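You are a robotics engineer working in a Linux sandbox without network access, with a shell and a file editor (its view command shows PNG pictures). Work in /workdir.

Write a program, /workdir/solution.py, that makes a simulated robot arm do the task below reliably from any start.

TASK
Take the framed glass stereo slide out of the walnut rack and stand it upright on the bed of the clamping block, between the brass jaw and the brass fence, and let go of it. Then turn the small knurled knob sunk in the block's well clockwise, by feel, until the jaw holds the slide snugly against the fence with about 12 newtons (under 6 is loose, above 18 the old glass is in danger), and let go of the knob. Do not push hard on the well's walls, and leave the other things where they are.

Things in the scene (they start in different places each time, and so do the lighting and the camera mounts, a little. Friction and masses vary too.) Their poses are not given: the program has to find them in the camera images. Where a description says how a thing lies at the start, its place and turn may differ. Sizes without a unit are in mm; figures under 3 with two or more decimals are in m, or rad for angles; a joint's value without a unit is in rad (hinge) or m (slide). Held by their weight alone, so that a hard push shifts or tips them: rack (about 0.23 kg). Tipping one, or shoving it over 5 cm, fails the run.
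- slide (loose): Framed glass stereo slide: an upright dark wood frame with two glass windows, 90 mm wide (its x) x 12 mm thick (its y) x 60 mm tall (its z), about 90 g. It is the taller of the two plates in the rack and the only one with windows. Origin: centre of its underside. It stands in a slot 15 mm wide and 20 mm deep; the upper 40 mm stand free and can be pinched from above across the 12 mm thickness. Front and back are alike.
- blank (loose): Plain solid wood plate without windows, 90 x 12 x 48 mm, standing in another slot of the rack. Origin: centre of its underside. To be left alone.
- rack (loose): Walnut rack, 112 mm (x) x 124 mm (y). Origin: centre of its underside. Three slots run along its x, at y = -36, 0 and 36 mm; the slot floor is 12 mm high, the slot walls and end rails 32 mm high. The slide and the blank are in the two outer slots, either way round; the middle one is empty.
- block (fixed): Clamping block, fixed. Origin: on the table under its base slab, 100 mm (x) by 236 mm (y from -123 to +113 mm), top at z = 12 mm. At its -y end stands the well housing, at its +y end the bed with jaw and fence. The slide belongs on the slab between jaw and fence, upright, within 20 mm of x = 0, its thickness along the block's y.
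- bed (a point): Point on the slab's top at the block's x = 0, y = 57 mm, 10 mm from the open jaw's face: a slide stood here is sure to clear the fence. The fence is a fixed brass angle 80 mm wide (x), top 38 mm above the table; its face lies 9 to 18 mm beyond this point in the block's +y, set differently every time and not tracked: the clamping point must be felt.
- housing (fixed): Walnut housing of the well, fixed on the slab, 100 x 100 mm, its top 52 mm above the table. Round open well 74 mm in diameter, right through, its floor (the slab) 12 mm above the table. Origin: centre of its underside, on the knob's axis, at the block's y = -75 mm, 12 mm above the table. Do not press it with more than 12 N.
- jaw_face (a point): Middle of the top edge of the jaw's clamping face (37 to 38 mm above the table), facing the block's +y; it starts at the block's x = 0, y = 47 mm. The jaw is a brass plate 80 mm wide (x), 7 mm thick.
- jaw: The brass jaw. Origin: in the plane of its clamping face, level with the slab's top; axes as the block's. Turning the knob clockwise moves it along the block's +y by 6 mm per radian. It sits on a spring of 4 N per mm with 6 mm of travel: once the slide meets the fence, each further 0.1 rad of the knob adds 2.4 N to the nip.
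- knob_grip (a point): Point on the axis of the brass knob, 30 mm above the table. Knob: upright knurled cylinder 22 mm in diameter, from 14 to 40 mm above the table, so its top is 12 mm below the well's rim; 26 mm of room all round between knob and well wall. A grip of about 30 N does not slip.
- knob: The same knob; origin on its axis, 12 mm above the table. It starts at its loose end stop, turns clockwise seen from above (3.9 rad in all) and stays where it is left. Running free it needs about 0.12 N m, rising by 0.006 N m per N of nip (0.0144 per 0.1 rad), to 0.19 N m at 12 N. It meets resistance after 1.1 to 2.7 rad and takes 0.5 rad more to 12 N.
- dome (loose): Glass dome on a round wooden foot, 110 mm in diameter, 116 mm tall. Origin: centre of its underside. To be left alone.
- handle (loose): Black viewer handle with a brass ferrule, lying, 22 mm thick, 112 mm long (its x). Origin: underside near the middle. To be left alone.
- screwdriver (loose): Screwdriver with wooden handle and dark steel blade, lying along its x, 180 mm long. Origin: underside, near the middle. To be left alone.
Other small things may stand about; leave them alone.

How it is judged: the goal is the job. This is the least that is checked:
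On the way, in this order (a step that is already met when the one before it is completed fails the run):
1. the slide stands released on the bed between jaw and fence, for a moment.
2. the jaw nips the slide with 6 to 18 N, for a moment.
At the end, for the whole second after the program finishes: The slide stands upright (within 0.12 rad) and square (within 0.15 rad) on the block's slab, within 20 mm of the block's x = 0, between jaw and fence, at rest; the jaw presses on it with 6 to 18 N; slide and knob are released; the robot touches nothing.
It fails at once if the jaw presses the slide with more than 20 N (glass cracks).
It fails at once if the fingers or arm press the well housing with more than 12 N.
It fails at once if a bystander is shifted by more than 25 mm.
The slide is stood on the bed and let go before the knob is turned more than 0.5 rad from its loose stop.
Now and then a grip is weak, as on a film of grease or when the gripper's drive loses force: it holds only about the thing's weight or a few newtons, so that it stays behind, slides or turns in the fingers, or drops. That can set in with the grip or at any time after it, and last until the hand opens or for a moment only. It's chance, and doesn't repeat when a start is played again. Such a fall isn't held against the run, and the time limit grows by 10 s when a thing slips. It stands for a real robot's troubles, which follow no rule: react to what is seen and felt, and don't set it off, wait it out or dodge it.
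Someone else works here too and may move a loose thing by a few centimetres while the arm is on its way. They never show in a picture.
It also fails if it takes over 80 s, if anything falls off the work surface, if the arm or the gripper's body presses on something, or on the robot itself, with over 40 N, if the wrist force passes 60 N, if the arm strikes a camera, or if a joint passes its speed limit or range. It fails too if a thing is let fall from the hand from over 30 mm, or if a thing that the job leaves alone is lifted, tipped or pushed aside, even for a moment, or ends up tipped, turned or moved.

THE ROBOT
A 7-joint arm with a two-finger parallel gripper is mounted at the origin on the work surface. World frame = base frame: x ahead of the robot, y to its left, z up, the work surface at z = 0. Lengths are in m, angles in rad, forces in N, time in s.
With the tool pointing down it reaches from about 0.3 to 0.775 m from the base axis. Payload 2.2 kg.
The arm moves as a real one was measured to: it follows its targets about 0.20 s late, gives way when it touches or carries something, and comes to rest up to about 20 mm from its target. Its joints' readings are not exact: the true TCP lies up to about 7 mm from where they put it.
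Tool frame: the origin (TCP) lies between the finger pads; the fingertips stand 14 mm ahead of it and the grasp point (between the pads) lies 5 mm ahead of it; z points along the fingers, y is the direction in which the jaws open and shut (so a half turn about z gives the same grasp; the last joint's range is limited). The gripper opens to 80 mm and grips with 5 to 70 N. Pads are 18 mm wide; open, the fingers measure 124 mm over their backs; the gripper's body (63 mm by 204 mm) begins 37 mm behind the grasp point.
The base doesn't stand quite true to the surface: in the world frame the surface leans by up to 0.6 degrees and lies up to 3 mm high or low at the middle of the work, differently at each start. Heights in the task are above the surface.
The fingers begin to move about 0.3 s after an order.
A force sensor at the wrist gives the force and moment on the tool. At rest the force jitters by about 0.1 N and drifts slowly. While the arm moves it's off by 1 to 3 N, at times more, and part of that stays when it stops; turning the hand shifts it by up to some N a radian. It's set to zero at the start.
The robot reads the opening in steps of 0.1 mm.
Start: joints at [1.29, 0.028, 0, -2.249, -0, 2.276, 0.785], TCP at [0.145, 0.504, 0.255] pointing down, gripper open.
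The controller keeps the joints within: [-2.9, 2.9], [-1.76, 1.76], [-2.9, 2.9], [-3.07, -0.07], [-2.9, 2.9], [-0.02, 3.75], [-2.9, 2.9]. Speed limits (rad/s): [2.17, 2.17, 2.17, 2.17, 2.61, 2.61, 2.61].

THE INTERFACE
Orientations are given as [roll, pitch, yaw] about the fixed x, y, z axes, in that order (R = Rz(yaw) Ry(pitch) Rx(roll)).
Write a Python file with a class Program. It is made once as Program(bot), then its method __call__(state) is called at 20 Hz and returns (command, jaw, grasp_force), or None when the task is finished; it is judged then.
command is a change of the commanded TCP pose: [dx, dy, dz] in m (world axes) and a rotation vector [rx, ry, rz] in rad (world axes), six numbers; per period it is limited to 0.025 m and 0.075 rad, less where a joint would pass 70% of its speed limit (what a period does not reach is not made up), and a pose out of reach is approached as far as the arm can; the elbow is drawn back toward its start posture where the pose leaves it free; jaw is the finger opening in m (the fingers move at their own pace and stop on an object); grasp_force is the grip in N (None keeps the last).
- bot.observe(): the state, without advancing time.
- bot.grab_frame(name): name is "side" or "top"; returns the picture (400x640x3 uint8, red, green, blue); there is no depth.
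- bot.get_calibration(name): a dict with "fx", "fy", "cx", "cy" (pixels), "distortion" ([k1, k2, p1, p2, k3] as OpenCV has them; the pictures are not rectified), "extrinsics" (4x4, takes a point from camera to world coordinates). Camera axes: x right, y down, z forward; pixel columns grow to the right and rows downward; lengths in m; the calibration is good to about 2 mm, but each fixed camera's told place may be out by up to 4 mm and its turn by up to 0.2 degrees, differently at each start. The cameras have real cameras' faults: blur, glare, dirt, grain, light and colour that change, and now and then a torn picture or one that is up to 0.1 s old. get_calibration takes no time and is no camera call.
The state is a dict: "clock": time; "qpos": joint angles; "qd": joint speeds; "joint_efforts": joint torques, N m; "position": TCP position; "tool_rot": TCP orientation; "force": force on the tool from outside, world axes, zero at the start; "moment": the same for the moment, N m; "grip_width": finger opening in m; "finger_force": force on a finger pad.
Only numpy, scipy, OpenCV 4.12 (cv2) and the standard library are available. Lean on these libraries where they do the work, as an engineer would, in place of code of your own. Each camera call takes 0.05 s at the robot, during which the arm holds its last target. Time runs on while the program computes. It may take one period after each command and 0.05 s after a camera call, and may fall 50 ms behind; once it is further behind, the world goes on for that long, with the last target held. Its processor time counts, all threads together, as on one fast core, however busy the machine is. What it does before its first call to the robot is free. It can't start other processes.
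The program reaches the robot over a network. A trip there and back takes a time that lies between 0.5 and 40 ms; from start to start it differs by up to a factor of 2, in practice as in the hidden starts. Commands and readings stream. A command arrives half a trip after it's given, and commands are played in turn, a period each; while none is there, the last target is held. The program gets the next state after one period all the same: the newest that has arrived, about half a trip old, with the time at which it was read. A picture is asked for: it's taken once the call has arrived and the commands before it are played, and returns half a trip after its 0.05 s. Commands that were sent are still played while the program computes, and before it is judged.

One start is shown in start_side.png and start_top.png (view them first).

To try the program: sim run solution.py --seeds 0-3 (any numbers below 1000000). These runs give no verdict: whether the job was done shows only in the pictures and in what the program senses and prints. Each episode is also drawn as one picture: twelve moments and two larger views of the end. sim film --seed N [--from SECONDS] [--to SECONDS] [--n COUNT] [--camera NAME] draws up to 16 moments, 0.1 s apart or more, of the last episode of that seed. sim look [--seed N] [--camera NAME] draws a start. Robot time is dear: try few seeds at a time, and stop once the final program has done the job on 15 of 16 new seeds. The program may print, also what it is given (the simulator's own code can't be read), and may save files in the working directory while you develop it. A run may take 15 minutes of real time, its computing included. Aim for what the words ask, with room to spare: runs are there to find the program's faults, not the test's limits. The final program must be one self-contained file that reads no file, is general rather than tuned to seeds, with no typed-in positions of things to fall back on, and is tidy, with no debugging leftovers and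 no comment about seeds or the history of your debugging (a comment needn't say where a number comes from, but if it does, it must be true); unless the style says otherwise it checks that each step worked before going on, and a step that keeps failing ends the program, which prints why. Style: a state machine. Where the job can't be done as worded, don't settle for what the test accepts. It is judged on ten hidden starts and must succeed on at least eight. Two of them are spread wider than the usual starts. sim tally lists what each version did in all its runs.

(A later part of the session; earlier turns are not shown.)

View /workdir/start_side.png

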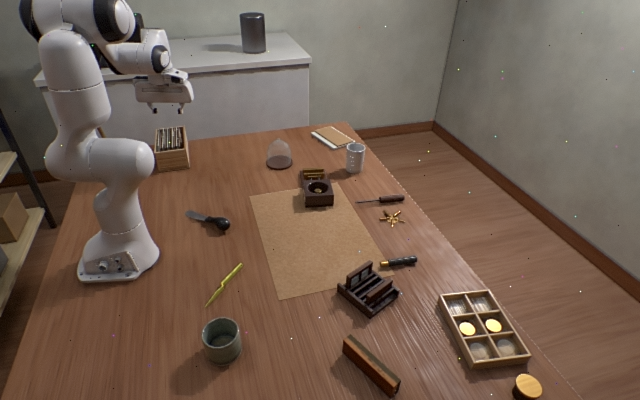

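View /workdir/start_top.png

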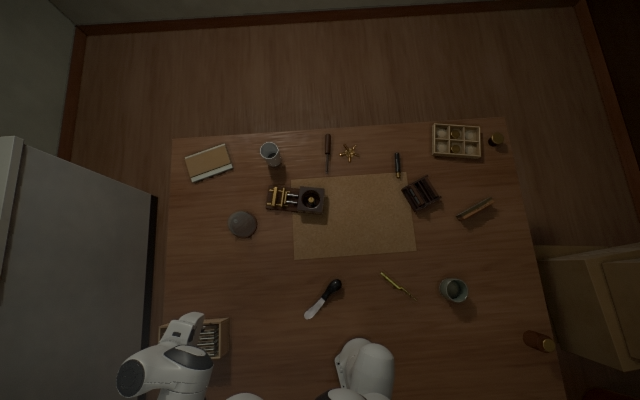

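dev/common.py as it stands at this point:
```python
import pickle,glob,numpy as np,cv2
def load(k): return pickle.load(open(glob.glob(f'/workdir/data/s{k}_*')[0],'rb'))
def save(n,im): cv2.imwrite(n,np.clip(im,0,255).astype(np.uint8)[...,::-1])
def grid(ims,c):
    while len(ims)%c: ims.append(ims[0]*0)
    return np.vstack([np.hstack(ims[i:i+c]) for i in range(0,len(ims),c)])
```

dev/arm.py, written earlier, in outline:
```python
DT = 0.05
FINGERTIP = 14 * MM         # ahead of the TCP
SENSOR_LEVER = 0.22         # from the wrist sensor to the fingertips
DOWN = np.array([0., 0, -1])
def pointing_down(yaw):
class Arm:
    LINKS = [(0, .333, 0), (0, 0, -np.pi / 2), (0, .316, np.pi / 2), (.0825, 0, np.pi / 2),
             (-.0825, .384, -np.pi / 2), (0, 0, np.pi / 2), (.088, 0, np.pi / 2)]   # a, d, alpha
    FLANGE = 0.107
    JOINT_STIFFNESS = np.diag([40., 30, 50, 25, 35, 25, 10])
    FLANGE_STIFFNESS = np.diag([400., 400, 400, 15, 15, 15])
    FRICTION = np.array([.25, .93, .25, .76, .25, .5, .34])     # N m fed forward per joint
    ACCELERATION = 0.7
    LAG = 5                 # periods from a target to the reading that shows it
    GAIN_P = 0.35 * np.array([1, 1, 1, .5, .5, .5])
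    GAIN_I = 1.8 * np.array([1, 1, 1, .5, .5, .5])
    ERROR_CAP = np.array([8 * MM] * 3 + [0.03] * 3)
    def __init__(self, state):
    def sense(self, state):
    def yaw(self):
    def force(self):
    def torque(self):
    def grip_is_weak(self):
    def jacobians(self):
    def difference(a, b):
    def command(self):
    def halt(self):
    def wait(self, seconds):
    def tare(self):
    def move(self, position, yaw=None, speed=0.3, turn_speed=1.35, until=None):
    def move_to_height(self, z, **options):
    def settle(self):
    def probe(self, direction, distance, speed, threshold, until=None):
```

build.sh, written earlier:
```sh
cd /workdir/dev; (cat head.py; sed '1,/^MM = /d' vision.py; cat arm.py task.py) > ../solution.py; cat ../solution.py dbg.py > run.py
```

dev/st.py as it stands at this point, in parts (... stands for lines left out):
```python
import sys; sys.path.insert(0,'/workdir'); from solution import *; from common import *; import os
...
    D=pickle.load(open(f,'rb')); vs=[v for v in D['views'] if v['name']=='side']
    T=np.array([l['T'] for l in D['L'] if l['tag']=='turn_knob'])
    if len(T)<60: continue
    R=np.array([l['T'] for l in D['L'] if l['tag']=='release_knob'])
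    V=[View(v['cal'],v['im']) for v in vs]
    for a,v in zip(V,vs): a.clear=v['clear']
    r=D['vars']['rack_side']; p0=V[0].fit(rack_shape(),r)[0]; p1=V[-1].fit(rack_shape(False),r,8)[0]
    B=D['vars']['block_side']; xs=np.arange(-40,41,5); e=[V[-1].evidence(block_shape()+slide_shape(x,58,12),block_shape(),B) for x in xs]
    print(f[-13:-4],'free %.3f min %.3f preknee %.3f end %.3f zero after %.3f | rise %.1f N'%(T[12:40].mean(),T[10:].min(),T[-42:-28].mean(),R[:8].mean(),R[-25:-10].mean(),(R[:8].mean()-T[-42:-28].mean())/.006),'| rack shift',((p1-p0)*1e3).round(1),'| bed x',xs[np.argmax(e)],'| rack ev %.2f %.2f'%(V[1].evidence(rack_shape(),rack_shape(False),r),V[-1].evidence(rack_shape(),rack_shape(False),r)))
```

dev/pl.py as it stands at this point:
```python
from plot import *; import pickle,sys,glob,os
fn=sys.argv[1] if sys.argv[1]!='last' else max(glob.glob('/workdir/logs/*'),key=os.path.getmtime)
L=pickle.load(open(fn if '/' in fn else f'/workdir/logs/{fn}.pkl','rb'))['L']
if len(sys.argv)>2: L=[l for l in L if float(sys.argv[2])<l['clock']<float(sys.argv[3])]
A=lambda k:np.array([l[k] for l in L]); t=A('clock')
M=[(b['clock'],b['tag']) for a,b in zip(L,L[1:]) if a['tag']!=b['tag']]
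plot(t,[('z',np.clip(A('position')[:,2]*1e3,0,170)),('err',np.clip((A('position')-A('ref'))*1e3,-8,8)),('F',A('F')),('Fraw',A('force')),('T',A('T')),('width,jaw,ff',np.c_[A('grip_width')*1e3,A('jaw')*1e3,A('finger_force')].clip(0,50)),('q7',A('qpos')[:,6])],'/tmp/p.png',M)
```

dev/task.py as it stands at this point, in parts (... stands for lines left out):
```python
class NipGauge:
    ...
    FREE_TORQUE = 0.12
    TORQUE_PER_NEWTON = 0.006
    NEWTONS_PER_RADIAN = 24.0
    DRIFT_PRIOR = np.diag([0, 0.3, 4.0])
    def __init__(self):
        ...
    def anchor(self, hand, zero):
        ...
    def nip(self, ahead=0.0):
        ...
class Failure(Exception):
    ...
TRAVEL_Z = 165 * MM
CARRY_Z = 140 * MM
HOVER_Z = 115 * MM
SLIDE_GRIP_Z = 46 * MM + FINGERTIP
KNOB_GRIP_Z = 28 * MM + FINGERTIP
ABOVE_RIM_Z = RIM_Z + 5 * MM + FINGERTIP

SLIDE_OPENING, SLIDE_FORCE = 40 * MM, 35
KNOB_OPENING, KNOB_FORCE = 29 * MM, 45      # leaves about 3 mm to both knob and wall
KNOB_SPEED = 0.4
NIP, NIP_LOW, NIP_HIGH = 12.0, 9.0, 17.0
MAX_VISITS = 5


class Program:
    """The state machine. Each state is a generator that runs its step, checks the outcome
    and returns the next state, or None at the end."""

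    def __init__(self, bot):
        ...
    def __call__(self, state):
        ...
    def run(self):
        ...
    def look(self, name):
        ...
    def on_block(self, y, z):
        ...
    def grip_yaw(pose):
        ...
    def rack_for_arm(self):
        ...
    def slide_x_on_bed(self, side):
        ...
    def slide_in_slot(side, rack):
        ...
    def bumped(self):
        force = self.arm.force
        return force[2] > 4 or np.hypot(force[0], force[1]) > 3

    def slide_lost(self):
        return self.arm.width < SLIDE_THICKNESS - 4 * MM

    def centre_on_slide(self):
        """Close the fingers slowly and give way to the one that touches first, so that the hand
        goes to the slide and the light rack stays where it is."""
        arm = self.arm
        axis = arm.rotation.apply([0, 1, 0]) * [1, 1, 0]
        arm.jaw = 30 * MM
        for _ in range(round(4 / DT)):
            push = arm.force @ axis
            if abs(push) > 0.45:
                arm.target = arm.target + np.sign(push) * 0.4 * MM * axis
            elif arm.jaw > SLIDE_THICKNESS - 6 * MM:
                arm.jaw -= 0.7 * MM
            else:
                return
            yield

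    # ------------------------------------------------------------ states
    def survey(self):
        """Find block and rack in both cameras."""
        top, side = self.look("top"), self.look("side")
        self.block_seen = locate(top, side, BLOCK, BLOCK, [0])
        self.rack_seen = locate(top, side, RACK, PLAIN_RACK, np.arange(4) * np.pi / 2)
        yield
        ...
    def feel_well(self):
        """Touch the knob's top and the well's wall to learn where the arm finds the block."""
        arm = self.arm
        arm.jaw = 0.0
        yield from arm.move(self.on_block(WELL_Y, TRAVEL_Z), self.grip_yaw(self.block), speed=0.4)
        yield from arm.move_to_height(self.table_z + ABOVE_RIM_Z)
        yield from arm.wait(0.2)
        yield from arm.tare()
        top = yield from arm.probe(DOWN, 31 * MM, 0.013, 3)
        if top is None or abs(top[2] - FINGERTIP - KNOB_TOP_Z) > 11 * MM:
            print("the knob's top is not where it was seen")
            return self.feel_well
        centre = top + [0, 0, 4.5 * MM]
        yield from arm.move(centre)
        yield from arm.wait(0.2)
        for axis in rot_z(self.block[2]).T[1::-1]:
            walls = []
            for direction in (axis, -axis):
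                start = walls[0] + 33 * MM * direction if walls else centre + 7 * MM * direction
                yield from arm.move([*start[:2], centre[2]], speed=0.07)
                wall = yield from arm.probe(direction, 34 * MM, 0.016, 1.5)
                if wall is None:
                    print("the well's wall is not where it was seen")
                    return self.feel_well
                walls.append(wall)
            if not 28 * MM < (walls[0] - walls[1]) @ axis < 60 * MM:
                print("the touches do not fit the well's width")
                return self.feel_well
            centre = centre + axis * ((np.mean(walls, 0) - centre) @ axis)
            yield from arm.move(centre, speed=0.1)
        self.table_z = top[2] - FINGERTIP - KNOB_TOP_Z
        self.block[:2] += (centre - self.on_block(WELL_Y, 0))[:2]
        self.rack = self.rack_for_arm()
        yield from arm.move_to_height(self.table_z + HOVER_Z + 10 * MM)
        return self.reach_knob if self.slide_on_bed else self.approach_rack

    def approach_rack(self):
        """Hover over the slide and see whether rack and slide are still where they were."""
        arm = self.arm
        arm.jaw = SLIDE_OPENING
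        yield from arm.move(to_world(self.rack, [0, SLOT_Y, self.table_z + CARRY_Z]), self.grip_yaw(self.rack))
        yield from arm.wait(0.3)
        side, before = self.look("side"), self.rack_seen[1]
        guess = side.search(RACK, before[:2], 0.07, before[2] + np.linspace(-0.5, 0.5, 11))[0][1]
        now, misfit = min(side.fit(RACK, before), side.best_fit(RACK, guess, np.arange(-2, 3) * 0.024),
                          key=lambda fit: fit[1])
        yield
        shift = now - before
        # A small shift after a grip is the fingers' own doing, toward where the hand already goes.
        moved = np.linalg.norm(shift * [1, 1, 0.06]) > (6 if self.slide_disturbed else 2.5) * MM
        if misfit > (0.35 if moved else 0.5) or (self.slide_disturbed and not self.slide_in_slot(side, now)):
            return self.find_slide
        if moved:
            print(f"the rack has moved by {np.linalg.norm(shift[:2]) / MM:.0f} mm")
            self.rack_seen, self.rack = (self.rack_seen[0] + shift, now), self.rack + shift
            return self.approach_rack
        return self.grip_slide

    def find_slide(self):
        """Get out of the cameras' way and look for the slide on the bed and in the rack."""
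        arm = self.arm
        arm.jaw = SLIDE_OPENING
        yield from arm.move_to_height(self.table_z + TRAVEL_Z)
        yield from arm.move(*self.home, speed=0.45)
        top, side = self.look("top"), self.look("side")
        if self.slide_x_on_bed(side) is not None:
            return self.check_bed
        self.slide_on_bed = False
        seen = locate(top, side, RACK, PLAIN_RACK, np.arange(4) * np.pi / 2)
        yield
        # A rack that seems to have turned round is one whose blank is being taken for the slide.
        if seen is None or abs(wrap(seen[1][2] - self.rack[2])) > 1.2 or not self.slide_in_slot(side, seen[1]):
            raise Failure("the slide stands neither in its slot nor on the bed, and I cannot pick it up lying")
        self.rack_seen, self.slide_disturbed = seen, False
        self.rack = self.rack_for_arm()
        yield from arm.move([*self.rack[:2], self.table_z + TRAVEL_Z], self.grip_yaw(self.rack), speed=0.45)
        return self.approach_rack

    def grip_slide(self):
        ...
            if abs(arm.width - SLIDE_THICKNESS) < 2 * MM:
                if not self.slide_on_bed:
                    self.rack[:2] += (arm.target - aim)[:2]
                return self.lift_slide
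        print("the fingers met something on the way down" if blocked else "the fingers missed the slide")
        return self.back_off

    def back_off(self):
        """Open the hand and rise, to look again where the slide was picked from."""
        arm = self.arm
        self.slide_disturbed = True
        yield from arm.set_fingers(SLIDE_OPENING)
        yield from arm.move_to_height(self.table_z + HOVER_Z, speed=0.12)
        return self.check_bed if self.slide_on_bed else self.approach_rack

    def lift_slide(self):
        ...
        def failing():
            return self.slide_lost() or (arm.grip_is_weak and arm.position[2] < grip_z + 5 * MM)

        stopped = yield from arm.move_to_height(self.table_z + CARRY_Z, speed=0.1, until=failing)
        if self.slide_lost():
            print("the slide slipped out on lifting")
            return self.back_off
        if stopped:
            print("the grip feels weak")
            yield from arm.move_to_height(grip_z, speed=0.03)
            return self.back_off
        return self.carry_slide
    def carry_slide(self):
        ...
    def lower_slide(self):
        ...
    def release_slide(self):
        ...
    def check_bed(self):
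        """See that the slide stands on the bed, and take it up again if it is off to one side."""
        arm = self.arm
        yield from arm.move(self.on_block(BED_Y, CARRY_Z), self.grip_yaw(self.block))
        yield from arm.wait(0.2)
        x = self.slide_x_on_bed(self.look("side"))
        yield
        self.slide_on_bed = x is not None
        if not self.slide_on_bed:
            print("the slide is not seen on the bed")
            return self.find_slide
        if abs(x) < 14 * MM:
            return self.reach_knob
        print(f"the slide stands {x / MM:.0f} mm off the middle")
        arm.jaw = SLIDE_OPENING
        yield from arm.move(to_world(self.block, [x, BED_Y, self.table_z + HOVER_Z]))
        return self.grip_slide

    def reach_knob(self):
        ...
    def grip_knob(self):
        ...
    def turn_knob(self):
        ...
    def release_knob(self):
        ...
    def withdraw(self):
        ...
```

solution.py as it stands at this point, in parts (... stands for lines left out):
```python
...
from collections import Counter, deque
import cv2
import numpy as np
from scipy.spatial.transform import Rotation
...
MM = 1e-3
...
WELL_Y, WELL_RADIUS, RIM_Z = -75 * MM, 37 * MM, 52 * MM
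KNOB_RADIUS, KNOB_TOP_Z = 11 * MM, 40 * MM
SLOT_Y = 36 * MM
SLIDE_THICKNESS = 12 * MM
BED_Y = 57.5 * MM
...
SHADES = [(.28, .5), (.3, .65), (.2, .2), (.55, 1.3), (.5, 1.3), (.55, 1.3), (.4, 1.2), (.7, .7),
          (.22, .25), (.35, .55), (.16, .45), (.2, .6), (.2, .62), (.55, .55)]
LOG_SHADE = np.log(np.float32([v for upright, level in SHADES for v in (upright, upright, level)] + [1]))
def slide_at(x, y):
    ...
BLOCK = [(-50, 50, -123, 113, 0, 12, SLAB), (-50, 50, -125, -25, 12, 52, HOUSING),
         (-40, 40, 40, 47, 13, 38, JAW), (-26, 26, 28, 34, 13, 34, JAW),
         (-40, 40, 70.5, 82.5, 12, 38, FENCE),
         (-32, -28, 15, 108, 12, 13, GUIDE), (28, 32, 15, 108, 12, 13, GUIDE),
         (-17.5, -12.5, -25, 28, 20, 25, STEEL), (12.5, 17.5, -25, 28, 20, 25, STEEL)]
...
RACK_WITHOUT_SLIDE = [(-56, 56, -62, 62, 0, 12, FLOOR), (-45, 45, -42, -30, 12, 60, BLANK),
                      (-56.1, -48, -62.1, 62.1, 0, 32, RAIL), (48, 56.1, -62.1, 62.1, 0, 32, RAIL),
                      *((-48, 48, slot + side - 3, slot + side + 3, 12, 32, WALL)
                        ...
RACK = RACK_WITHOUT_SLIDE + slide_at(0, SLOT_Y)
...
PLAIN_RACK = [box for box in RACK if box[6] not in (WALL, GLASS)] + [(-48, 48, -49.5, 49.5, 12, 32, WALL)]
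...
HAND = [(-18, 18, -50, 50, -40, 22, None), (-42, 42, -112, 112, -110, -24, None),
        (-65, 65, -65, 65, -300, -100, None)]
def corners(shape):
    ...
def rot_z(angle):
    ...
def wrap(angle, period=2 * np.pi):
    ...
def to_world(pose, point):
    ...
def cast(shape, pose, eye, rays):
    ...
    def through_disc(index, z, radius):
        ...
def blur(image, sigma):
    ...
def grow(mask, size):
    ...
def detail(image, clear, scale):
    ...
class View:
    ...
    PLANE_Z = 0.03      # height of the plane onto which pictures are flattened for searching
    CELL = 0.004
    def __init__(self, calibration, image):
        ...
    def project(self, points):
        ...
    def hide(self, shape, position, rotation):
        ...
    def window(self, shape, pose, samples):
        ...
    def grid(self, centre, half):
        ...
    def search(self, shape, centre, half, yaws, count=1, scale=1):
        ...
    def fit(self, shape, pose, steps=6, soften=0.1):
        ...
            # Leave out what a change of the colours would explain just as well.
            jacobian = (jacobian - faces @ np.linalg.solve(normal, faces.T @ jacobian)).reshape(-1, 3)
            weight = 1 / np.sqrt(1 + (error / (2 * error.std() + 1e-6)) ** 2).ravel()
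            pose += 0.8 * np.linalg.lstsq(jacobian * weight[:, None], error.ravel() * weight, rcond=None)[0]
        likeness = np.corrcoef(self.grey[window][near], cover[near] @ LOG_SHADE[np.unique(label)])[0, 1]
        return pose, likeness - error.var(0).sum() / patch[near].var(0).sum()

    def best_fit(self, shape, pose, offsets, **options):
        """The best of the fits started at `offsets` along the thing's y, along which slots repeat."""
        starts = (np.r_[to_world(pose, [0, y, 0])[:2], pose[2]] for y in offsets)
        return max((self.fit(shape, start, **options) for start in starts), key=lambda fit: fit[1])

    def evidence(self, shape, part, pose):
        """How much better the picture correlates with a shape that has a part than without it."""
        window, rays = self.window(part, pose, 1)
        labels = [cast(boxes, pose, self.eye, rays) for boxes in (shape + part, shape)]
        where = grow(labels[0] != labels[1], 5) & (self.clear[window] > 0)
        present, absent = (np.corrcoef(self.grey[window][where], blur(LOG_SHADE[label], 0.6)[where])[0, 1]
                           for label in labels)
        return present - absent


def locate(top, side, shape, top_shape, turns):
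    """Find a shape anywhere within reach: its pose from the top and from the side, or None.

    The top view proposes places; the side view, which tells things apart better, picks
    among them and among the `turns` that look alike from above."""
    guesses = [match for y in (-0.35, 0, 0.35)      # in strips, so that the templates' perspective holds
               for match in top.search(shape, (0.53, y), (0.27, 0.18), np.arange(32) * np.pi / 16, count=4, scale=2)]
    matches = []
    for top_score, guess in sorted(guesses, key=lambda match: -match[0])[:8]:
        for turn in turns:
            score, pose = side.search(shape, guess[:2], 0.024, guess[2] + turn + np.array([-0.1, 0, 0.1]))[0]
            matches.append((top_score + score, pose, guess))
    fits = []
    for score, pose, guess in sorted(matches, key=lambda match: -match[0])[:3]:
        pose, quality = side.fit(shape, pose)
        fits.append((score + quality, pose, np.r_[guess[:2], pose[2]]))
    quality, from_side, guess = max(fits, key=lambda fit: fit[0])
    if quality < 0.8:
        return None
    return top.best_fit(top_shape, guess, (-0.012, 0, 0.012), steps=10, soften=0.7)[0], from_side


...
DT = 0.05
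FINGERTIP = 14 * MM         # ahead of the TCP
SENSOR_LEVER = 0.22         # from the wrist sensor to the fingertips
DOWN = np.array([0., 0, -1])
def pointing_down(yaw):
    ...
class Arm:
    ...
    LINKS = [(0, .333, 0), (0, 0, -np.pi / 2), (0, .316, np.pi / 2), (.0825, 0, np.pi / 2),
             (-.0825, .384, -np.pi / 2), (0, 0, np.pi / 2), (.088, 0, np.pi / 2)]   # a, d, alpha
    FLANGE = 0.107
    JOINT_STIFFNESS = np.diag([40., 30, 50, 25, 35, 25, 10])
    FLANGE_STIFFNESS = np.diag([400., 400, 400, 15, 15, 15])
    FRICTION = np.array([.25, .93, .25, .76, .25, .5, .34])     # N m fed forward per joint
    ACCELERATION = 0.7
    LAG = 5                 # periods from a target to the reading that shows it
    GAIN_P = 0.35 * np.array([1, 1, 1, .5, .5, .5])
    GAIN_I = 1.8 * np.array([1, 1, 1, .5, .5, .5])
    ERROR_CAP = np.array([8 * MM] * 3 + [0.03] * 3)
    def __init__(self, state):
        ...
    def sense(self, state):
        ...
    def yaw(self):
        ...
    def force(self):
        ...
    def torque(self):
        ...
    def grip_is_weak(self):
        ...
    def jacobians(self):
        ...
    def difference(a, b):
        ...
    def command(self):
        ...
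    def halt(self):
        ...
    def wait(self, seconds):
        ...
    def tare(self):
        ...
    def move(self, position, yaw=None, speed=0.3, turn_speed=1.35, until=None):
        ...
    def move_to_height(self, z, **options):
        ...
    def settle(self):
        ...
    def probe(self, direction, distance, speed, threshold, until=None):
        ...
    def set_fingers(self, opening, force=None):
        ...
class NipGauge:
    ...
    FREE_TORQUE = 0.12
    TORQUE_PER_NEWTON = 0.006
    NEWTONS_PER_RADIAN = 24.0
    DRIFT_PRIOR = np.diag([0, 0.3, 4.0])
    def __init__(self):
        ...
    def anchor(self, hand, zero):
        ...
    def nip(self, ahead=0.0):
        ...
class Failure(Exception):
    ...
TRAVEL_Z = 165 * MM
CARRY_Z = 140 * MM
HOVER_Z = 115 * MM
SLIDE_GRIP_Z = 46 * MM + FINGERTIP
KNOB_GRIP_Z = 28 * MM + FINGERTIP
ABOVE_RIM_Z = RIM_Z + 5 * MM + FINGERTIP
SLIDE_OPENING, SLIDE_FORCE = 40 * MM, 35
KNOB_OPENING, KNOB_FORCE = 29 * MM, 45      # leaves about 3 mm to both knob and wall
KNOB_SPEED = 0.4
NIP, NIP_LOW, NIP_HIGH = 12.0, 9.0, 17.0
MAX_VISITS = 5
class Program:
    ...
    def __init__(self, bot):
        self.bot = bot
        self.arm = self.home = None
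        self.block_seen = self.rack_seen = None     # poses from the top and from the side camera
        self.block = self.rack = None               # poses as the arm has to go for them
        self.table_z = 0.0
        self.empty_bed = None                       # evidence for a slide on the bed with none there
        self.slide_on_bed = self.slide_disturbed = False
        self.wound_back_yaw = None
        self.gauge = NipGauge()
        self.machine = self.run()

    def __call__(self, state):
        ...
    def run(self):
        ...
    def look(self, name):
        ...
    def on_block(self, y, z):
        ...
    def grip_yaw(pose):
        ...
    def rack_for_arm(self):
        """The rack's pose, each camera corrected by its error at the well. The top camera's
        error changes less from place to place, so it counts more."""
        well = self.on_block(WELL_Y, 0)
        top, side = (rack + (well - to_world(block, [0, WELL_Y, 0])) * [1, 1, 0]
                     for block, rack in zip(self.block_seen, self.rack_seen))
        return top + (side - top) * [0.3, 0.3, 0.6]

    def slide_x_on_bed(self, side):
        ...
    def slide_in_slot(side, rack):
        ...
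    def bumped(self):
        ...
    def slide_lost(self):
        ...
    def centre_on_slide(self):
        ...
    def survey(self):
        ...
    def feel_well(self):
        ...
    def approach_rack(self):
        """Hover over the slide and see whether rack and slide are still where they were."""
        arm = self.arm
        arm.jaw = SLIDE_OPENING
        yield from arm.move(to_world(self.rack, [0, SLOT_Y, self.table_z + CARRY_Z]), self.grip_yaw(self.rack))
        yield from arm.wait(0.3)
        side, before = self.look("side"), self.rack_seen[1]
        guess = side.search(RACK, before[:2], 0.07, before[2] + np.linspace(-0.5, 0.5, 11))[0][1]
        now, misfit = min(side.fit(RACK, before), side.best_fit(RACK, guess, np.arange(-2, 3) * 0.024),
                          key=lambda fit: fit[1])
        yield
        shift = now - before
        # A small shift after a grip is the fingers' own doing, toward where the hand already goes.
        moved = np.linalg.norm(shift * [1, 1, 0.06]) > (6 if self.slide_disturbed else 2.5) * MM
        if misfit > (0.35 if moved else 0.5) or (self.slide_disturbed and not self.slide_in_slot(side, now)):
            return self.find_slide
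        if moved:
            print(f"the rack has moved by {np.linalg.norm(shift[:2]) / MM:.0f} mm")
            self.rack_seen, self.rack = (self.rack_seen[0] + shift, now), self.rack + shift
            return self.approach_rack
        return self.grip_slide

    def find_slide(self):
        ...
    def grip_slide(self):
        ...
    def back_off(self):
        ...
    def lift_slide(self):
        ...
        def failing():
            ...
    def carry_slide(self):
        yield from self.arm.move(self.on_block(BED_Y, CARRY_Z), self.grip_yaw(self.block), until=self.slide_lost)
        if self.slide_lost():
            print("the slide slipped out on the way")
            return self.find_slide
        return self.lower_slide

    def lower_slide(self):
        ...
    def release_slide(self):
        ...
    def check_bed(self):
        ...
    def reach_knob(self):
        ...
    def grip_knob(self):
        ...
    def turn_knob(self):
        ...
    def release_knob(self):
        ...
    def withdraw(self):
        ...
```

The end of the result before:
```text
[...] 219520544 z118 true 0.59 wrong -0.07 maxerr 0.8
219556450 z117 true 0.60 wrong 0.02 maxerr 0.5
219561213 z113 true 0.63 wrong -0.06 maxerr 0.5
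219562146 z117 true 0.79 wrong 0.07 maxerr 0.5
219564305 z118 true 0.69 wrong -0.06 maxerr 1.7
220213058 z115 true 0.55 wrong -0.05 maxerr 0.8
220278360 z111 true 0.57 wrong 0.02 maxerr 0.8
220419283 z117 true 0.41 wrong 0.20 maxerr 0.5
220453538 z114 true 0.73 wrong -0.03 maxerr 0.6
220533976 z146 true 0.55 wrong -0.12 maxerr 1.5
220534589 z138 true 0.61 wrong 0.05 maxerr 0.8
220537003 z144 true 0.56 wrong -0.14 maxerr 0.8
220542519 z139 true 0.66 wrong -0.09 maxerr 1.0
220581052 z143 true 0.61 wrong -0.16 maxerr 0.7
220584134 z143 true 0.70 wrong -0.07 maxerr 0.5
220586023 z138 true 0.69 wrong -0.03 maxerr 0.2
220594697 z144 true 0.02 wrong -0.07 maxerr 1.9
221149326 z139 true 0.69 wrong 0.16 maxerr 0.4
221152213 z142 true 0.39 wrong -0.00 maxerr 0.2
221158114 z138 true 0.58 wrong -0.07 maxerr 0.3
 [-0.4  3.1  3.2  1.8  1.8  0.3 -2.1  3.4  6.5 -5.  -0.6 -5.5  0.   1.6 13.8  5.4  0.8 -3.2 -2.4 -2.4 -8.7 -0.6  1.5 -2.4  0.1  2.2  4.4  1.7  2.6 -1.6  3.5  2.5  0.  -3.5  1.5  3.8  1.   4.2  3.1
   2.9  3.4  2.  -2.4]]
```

```bash
cd /workdir/dev; cat > t9.py <<'E'
import sys; sys.path.insert(0,'/workdir'); from solution import *; from common import *
TR=pickle.load(open('/tmp/TR.pkl','rb')); fs=list(TR); ims=[]; res=[]
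for i,f in enumerate(fs):
    d=pickle.load(open(f,'rb')); T=View(d['ctop'],np.median(d['top'],0)); b,r=map(np.array,TR[f]); ey=rot_z(r[0][2])[:2,1]
    o=[]
    for y in (-.014,.002,.014):
        g=T.search(RACK,to_world(r[0],[.002,y,0])[:2],.024,[r[1][2]])[0][1]; p,q=T.fit(PLAIN_RACK,g,10,.7); o.append((r[1]-p-b[1]+b[0])[:2]@ey*1e3)
    res.append(o)
    if i in (14,11):
        print([(y,round(float((p-r[0])[:2]@ey*1e3),1),round(float(q),2)) for y in range(-18,19,6) for p,q in [T.fit(PLAIN_RACK,np.r_[to_world(r[0],[0,y*MM,0])[:2],r[1][2]],10,.7)]])
        u,w=T.project(to_world(r[0],[0,0,.03])).astype(int); im=T.image[w-30:w+30,u-30:u+30]; ims.append(cv2.resize(im/np.percentile(im,98)*255,(450,450),interpolation=cv2.INTER_CUBIC))
res=np.array(res); print('sd',res.std(0),'max',abs(res).max(0),'spread',np.ptp(res,axis=1).max())
D=pickle.load(open('/workdir/logs/220594697.pkl','rb')); r=D['vars']['rack_seen'][1]
for v in [v for v in D['views'] if v['name']=='side'][:2]:
    V=View(v['cal'],v['im']); u,w=V.project(to_world(r,[0,0,.05])).astype(int); im=(v['im']*(.6+.4*v['clear'][...,None]))[w-45:w+45,u-45:u+45]; ims.append(cv2.resize(im/np.percentile(im,98)*255,(450,450),interpolation=cv2.INTER_CUBIC))
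save('/tmp/a.png',grid(ims,4))
E
OMP_NUM_THREADS=1 python3 t9.py
```

View /tmp/a.png

```text
[(-18, -18.6, -0.18), (-12, -0.8, 0.19), (-6, -0.8, 0.19), (0, -0.8, 0.19), (6, -0.8, 0.19), (12, 5.4, 0.21), (18, 8.1, 0.21)]
[(-18, -15.2, 0.07), (-12, -15.1, 0.06), (-6, -0.9, 0.05), (0, -0.9, 0.05), (6, -0.9, 0.05), (12, -0.8, 0.05), (18, 24.4, -0.25)]
sd [3.08381632 3.07859423 3.08227695] max [9.23966928 9.24092658 9.23145726] spread 0.21628504083470368
```

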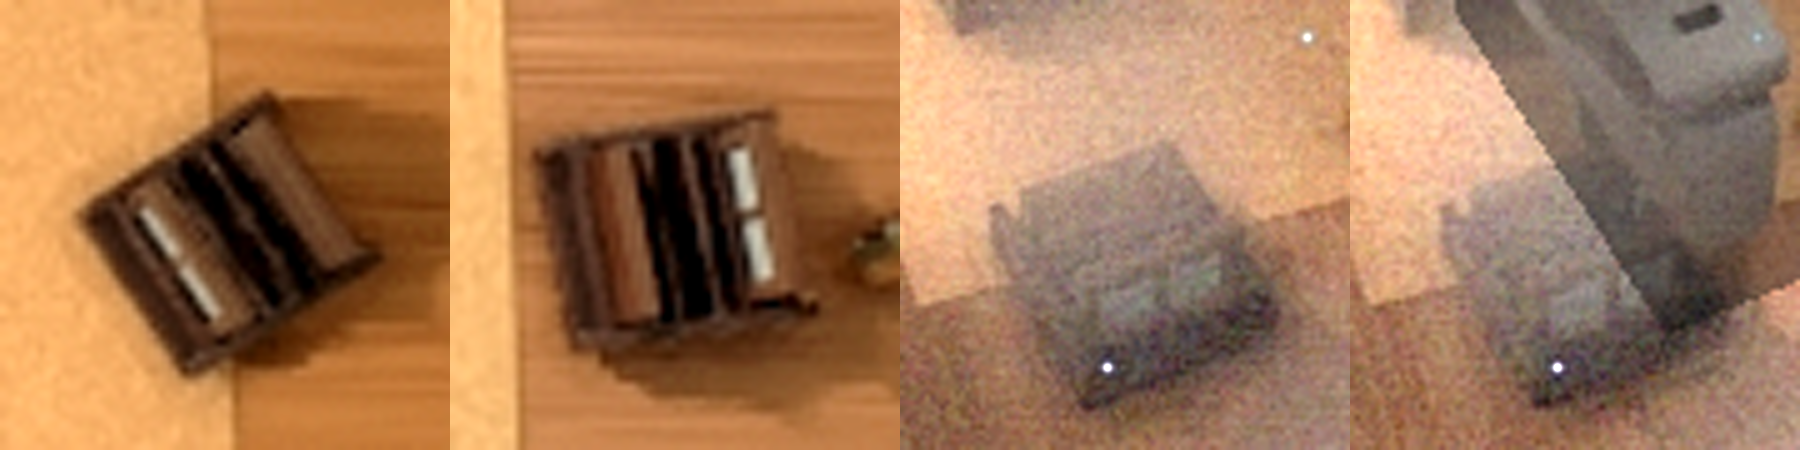

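```bash
cd /workdir/dev; python3 - <<'E'
s=open('vision.py').read()
a=s.index("    def best_fit");b=s.index("    def evidence(")
s=s[:a]+s[b:]
s=s.replace("    return top.best_fit(top_shape, guess, (-0.012, 0, 0.012), steps=10, soften=0.7)[0], from_side","""    guess = top.search(shape, guess[:2], 0.024, [from_side[2]])[0][1]
    return top.fit(top_shape, guess, steps=10, soften=0.7)[0], from_side""")
s=s.replace("pose, np.r_[guess[:2], pose[2]]))","pose, guess))").replace("quality < 0.8","quality < 1.0")
s+='''

def track_rack(side, before):
    """The rack's pose near where it was, and the fit's quality. It takes a clearly better
    match to believe that the rack is somewhere else."""
    stayed = side.fit(RACK, before)
    guess = side.search(RACK, before[:2], 0.07, before[2] + np.linspace(-0.5, 0.5, 11))[0][1]
    # The slots repeat along the rack's y, so the match may be off by one of them.
    starts = (np.r_[to_world(guess, [0, y, 0])[:2], guess[2]] for y in np.arange(-2, 3) * 24 * MM)
    moved = max((side.fit(RACK, start) for start in starts), key=lambda fit: fit[1])
    return moved if moved[1] > stayed[1] + 0.12 else stayed
'''
open('vision.py','w').write(s)
s=open('task.py').read()
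a=s.index("        guess = side.search(RACK");b=s.index("            return self.find_slide\n        if moved")
s=s[:a]+'''        now, quality = track_rack(side, before)
        yield
        shift, doubtful = now - before, quality < 0.25
        # A small shift after a grip is the fingers' own doing, toward where the hand already goes.
        moved = np.linalg.norm(shift * [1, 1, 0.06]) > (6 if doubtful or self.slide_disturbed else 2.5) * MM
        if (moved and doubtful) or (self.slide_disturbed and not self.slide_in_slot(side, now)):
'''+s[b:]
open('task.py','w').write(s)
E
sh build.sh; cat > tall.py <<'E'
from common import *; from multiprocessing import Pool
src=open('/workdir/solution.py').read().replace("    if quality < 1.0:","    Q.append((quality,max([0]+[f[0] for f in fits if np.abs(wrap(f[1]-from_side)).max()>.03])))\n    if quality < 1.0:"); Q=[]; exec(src)
TR=pickle.load(open('/tmp/TR.pkl','rb'))
def ev(f):
    d=pickle.load(open(f,'rb')); Q.clear(); hov=None
    if 'views' in d:
        if f[-13:-4] in('219405800','220155562'): return
        V=[View(v['cal'],v['im']) for v in d['views']]; T,S=V[:2]; hov=V[2]; hov.clear=d['views'][2]['clear']; v=d['vars']
        tr=(v['block_seen'],v['rack_seen']) if 'rack_seen' in v else ((v['block_top'],v['block_side']),(v['rack_top'],v['rack_side']))
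    else: T,S=(View(d['c'+n],np.median(d[n],0)) for n in ('top','side')); tr=TR[f]
    b=locate(T,S,BLOCK,BLOCK,[0]); r=locate(T,S,RACK,PLAIN_RACK,np.arange(4)*np.pi/2)
    e=np.abs(wrap(np.array([b,r])-np.array(tr)))*1e3; k=[0,0]
    if hov:
        rng=np.random.default_rng(1); E=[np.linalg.norm((track_rack(hov,r[1]+rng.uniform(-1,1,3)*[.045,.045,.35]*(i>0))[0]-r[1])*[1,1,.06])*1e3 for i in range(5)]; k=[E[0],max(E[1:])]
    return [e[0,:,:2].max(),e[1,:,:2].max(),e[...,2].max(),Q[0][0],Q[0][0]-Q[0][1],Q[1][0],Q[1][0]-Q[1][1],*k]
fs=list(TR)+sorted(glob.glob('/workdir/logs/*'))
with Pool(4) as P: r=np.array([x for x in P.map(ev,fs) if x])
np.set_printoptions(precision=2,suppress=True,linewidth=150); print(len(r),'blockerr rackerr yawerr bq bmargin rq rmargin stay moved'); print(r.min(0));print(np.percentile(r,[5,50,95],0));print(r.max(0))
E
OMP_NUM_THREADS=1 python3 tall.py; awk 'length>120' ../solution.py; grep -n misfit ../solution.py
```

```text
71 blockerr rackerr yawerr bq bmargin rq rmargin stay moved
[0.05 0.03 0.5  1.36 0.43 1.36 0.24 0.   0.  ]
[[ 0.09  0.21  1.27  1.96  0.55  1.9   0.41  0.    0.  ]
 [ 0.38  0.8   5.35  2.15  0.76  2.2   1.    0.    0.  ]
 [ 1.15  2.76 12.64  2.34  1.27  2.36  1.25  0.82  1.06]]
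[ 2.07  7.18 21.26  2.37  1.75  2.43  1.35  1.27 31.59]
```

```bash
cd /workdir/dev; cat > fa.py <<'E'
_Q=Program
class Program(_Q):
    def survey(s):
        r=yield from super().survey()
        s.rack_seen=tuple(p+[-.02,.025,-.15] for p in s.rack_seen); return r
    def grip_slide(s):
        yield from s.arm.move(s.arm.target+rot_z(s.rack[2])@[0,.007,0])
        a=s.arm.target.copy(); r=yield from super().grip_slide(); print('hand gave way',(rot_z(s.rack[2]).T@(s.arm.position-a)*1e3).round(1)); return r
    def carry_slide(s):
        yield from s.arm.wait(.3)
E
cat run.py fa.py > ra.py; cd ..; sim run dev/ra.py --seeds 311; sim tally | tail -2; cd dev; python3 pl.py last 22 30
```

View /tmp/p.png

```text
seed 311: ran (53.07 s, 3.12 s of it while the program computed)
  peaks (forces smoothed over 0.04 s; joint_speed as a share of its limit): {'wrist_N': 10.05, 'joint_speed': 0.25}
  printed:
      0.0 s  survey
      2.1 s  feel_well
     16.4 s  approach_rack
    the rack has moved by 32 mm
     19.3 s  approach_rack
     20.8 s  grip_slide
    hand gave way [ -0.4  -0.3 -80. ]
     25.9 s  lift_slide
    the grip feels weak
     25.9 s  back_off
     27.5 s  approach_rack
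     28.9 s  grip_slide
    hand gave way [ -0.2  -0.4 -80. ]
     34.0 s  lift_slide
    the grip feels weak
     34.1 s  back_off
     35.7 s  approach_rack
     37.0 s  grip_slide
    hand gave way [ -0.3  -0.  -80. ]
     42.1 s  lift_slide
    the grip feels weak
     42.1 s  back_off
     43.7 s  approach_rack
     45.0 s  grip_slide
    hand gave way [  0.1   0.2 -80. ]
     50.2 s  lift_slide
     51.4 s  carry_slide
    Done: the slide is clamped with about 0.0 N.
    /workdir/logs/221737741.pkl
seed 311 drawn, picture: /workdir/pics/film_93_311.png
1 run
version 18, dev/ra.py: 1 runs, on seeds 311; peak wrist force 10 N, highest fall 0 mm, largest shift of a thing to be left alone 0 mm
The program as it stands hasn't run.
```

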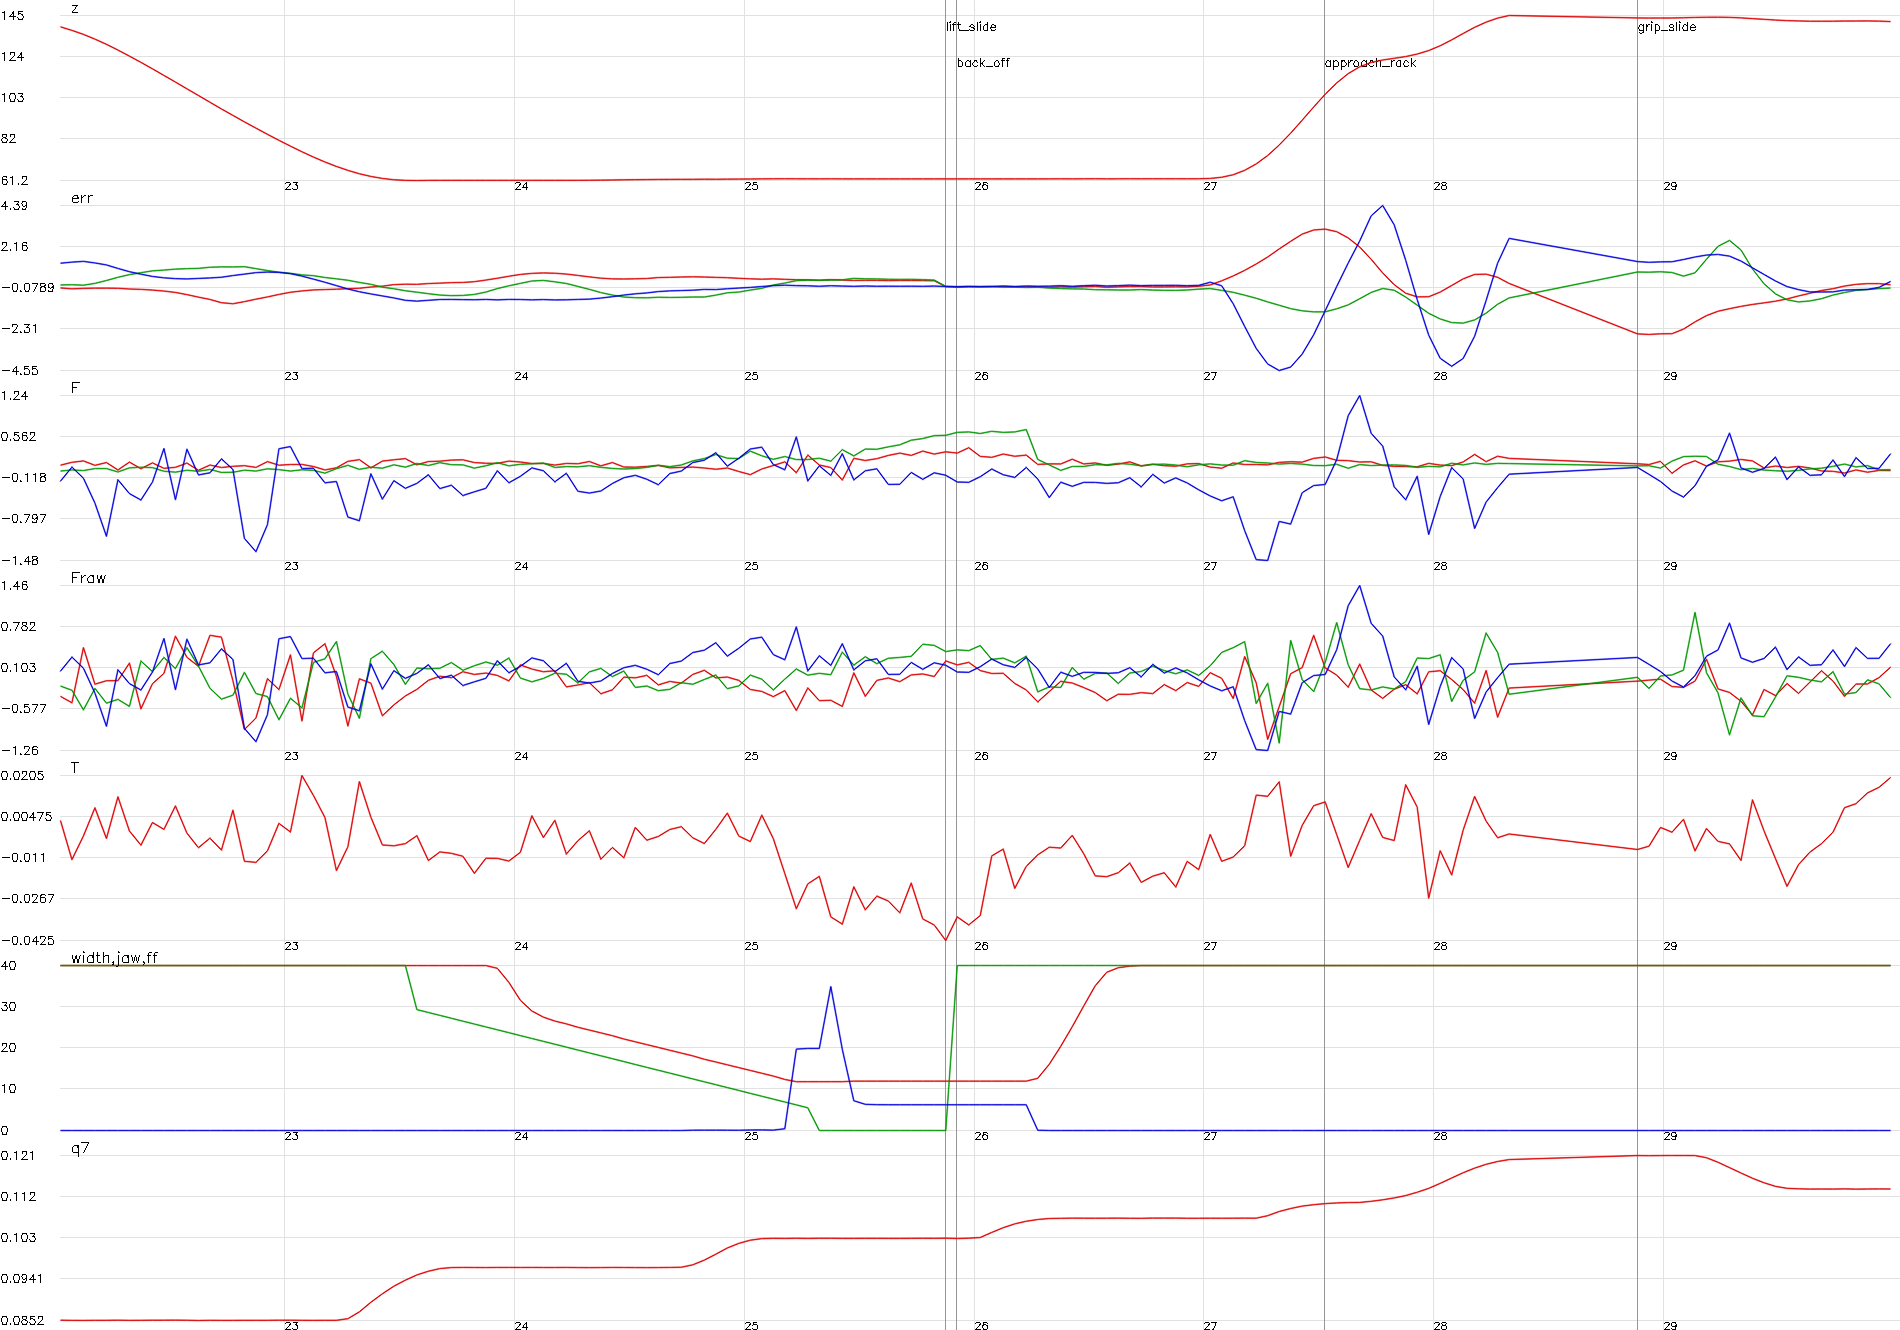

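```bash
cd /workdir/dev; python3 - <<'E'
import pickle,numpy as np
for f in ('221737741','221158114','220542519'):
    L=pickle.load(open(f'/workdir/logs/{f}.pkl','rb'))['L']; ff=np.array([l['finger_force'] for l in L])
    for i in range(1,len(L)):
        if ff[i]>8 and ff[max(0,i-20):i].max()<=8 and L[i]['tag'] in('grip_slide',): print(f,round(L[i]['clock'],1),ff[i-1:i+22].round().astype(int))
E
```

```text
221737741 25.2 [ 0 20 20 20 35 20  7  6  6  6  6  6  6  6  6  6  6  6  6  6  6  6  0]
221737741 33.3 [ 0 21 35 35 35 35 35 35 35 35 35 35 35 15  8  7  7  7  7  7  7  7  7]
221737741 41.4 [ 0 22 35 35 35  8  5  4  4  4  4  4  4  4  4  4  4  4  4  4  4  4  0]
221737741 49.5 [ 0 21 35 35 35 35 35 35 35 35 35 35 35 35 35 35 35 35 35 35 35 35 35]
221158114 23.6 [ 1 21 35 35 35 15  4  3  3  3  3  3  3  3  3  3  3  3  0  0  0  0  0]
221158114 31.1 [ 0 23 35 35 35 35 35 35 35 35 35 35 35 35 35 35 35 35 35 35 35 35 35]
220542519 22.5 [ 0 12 35 35 35 35 12 10 10 10 10 10 10 10 10  0  0  0  0  0  0  0  0]
220542519 28.9 [ 7 35 35 35 35 35 35 35 35 35 35 35 35 35 35 35 35 35 35 35 35 35 35]
```

```bash
cd /workdir/dev; python3 - <<'E'
s=open('task.py').read()
a=s.index("    def grip_slide");b=s.index("    def back_off")
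s=s[:a]+'''    def reach_slide(self):
        """Lower the open fingers to either side of the slide."""
        arm = self.arm
        yield from arm.tare()
        if (yield from arm.move_to_height(self.table_z + SLIDE_GRIP_Z, speed=0.07, until=self.bumped)):
            print("the fingers met something on the way down")
            return self.back_off
        yield from arm.settle()
        return self.grip_slide

    def grip_slide(self):
        """Close the fingers slowly and give way to the one that touches first, so that the hand
        goes to the slide and the light rack stays where it is."""
        arm = self.arm
        aim, axis = arm.target.copy(), arm.rotation.apply([0, 1, 0]) * [1, 1, 0]
        arm.jaw, arm.grip_force = SLIDE_NEAR_OPENING, SLIDE_FORCE
        for _ in range(round(4 / DT)):
            push = arm.force @ axis
            if abs(push) > 0.45:
                arm.target = arm.target + np.sign(push) * 0.4 * MM * axis
            elif arm.jaw > SLIDE_THICKNESS / 2:
                arm.jaw -= 0.7 * MM
            else:
                break
            yield
        yield from arm.set_fingers(0.0)
        if abs(arm.width - SLIDE_THICKNESS) > 2 * MM:
            print("the fingers missed the slide")
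            return self.back_off
        if not self.slide_on_bed:
            self.rack[:2] += (arm.target - aim)[:2]
        return self.lift_slide

'''+s[b:]
a=s.index("    def centre_on_slide");b=s.index("    # ------------------------------------------------------------ states")
s=s[:a]+s[b:]
s=s.replace("""speed=0.03)
            return self.back_off""","""speed=0.03)
            yield from arm.set_fingers(SLIDE_NEAR_OPENING)
            return self.grip_slide""")
s=s.replace("            return self.approach_rack\n        return self.grip_slide","            return self.approach_rack\n        return self.reach_slide").replace("HOVER_Z]))\n        return self.grip_slide","HOVER_Z]))\n        return self.reach_slide")
s=s.replace("SLIDE_OPENING, SLIDE_FORCE = 40 * MM, 35","SLIDE_OPENING, SLIDE_NEAR_OPENING, SLIDE_FORCE = 40 * MM, 30 * MM, 35")
s=s.replace("MAX_VISITS = 5","MAX_VISITS = 6")
s=s.replace("""        arm = self.arm
        yield from arm.set_fingers(KNOB_OPENING)
        if arm.width < SLIDE_THICKNESS + 8""","""        arm = self.arm
        yield from arm.set_fingers(SLIDE_NEAR_OPENING)
        if arm.width < SLIDE_THICKNESS + 8""")
open('task.py','w').write(s)
E
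sh build.sh; grep -n "grip_slide\|reach_slide" task.py; cat > fa.py <<'E'
_Q=Program
class Program(_Q):
    n=0
    def reach_slide(s):
        yield from s.arm.move(s.arm.target+rot_z(s.rack[2])@[0,-.007,0])
        return (yield from super().reach_slide())
    def grip_slide(s):
        s.n+=1; a=s.arm.target.copy(); r=yield from super().grip_slide(); print('hand gave way',(rot_z(s.rack[2]).T@(s.arm.position-a)*1e3).round(1)); return r
    def __call__(s,st):
        r=super().__call__(st)
        return r if r is None or s.n!=1 else (r[0],r[1],6)
    def carry_slide(s):
        yield from s.arm.wait(.3)
E
cat run.py fa.py > ra.py; cd ..; sim run dev/ra.py --seeds 311; sim tally | tail -2; cd dev; python3 pl.py last 21 33
```

View /tmp/p.png

```text
211:        return self.reach_slide
233:    def reach_slide(self):
241:        return self.grip_slide
243:    def grip_slide(self):
290:            return self.grip_slide
347:        return self.reach_slide
seed 311: ran (31.47 s, 1.79 s of it while the program computed)
  peaks (forces smoothed over 0.04 s; joint_speed as a share of its limit): {'wrist_N': 10.04, 'joint_speed': 0.25}
  printed:
      0.0 s  survey
      2.0 s  feel_well
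     16.3 s  approach_rack
     19.1 s  reach_slide
     21.9 s  grip_slide
    hand gave way [-0.3  8.7  0.2]
     25.4 s  lift_slide
    the grip feels weak
     26.3 s  grip_slide
    hand gave way [-0.1  0.1  0.1]
     28.6 s  lift_slide
     29.9 s  carry_slide
    Done: the slide is clamped with about 0.0 N.
    /workdir/logs/221854340.pkl
seed 311 drawn, picture: /workdir/pics/film_94_311.png
1 run
version 19, dev/ra.py: 1 runs, on seeds 311; peak wrist force 10 N, highest fall 0 mm, largest shift of a thing to be left alone 3 mm
The program as it stands hasn't run.
```

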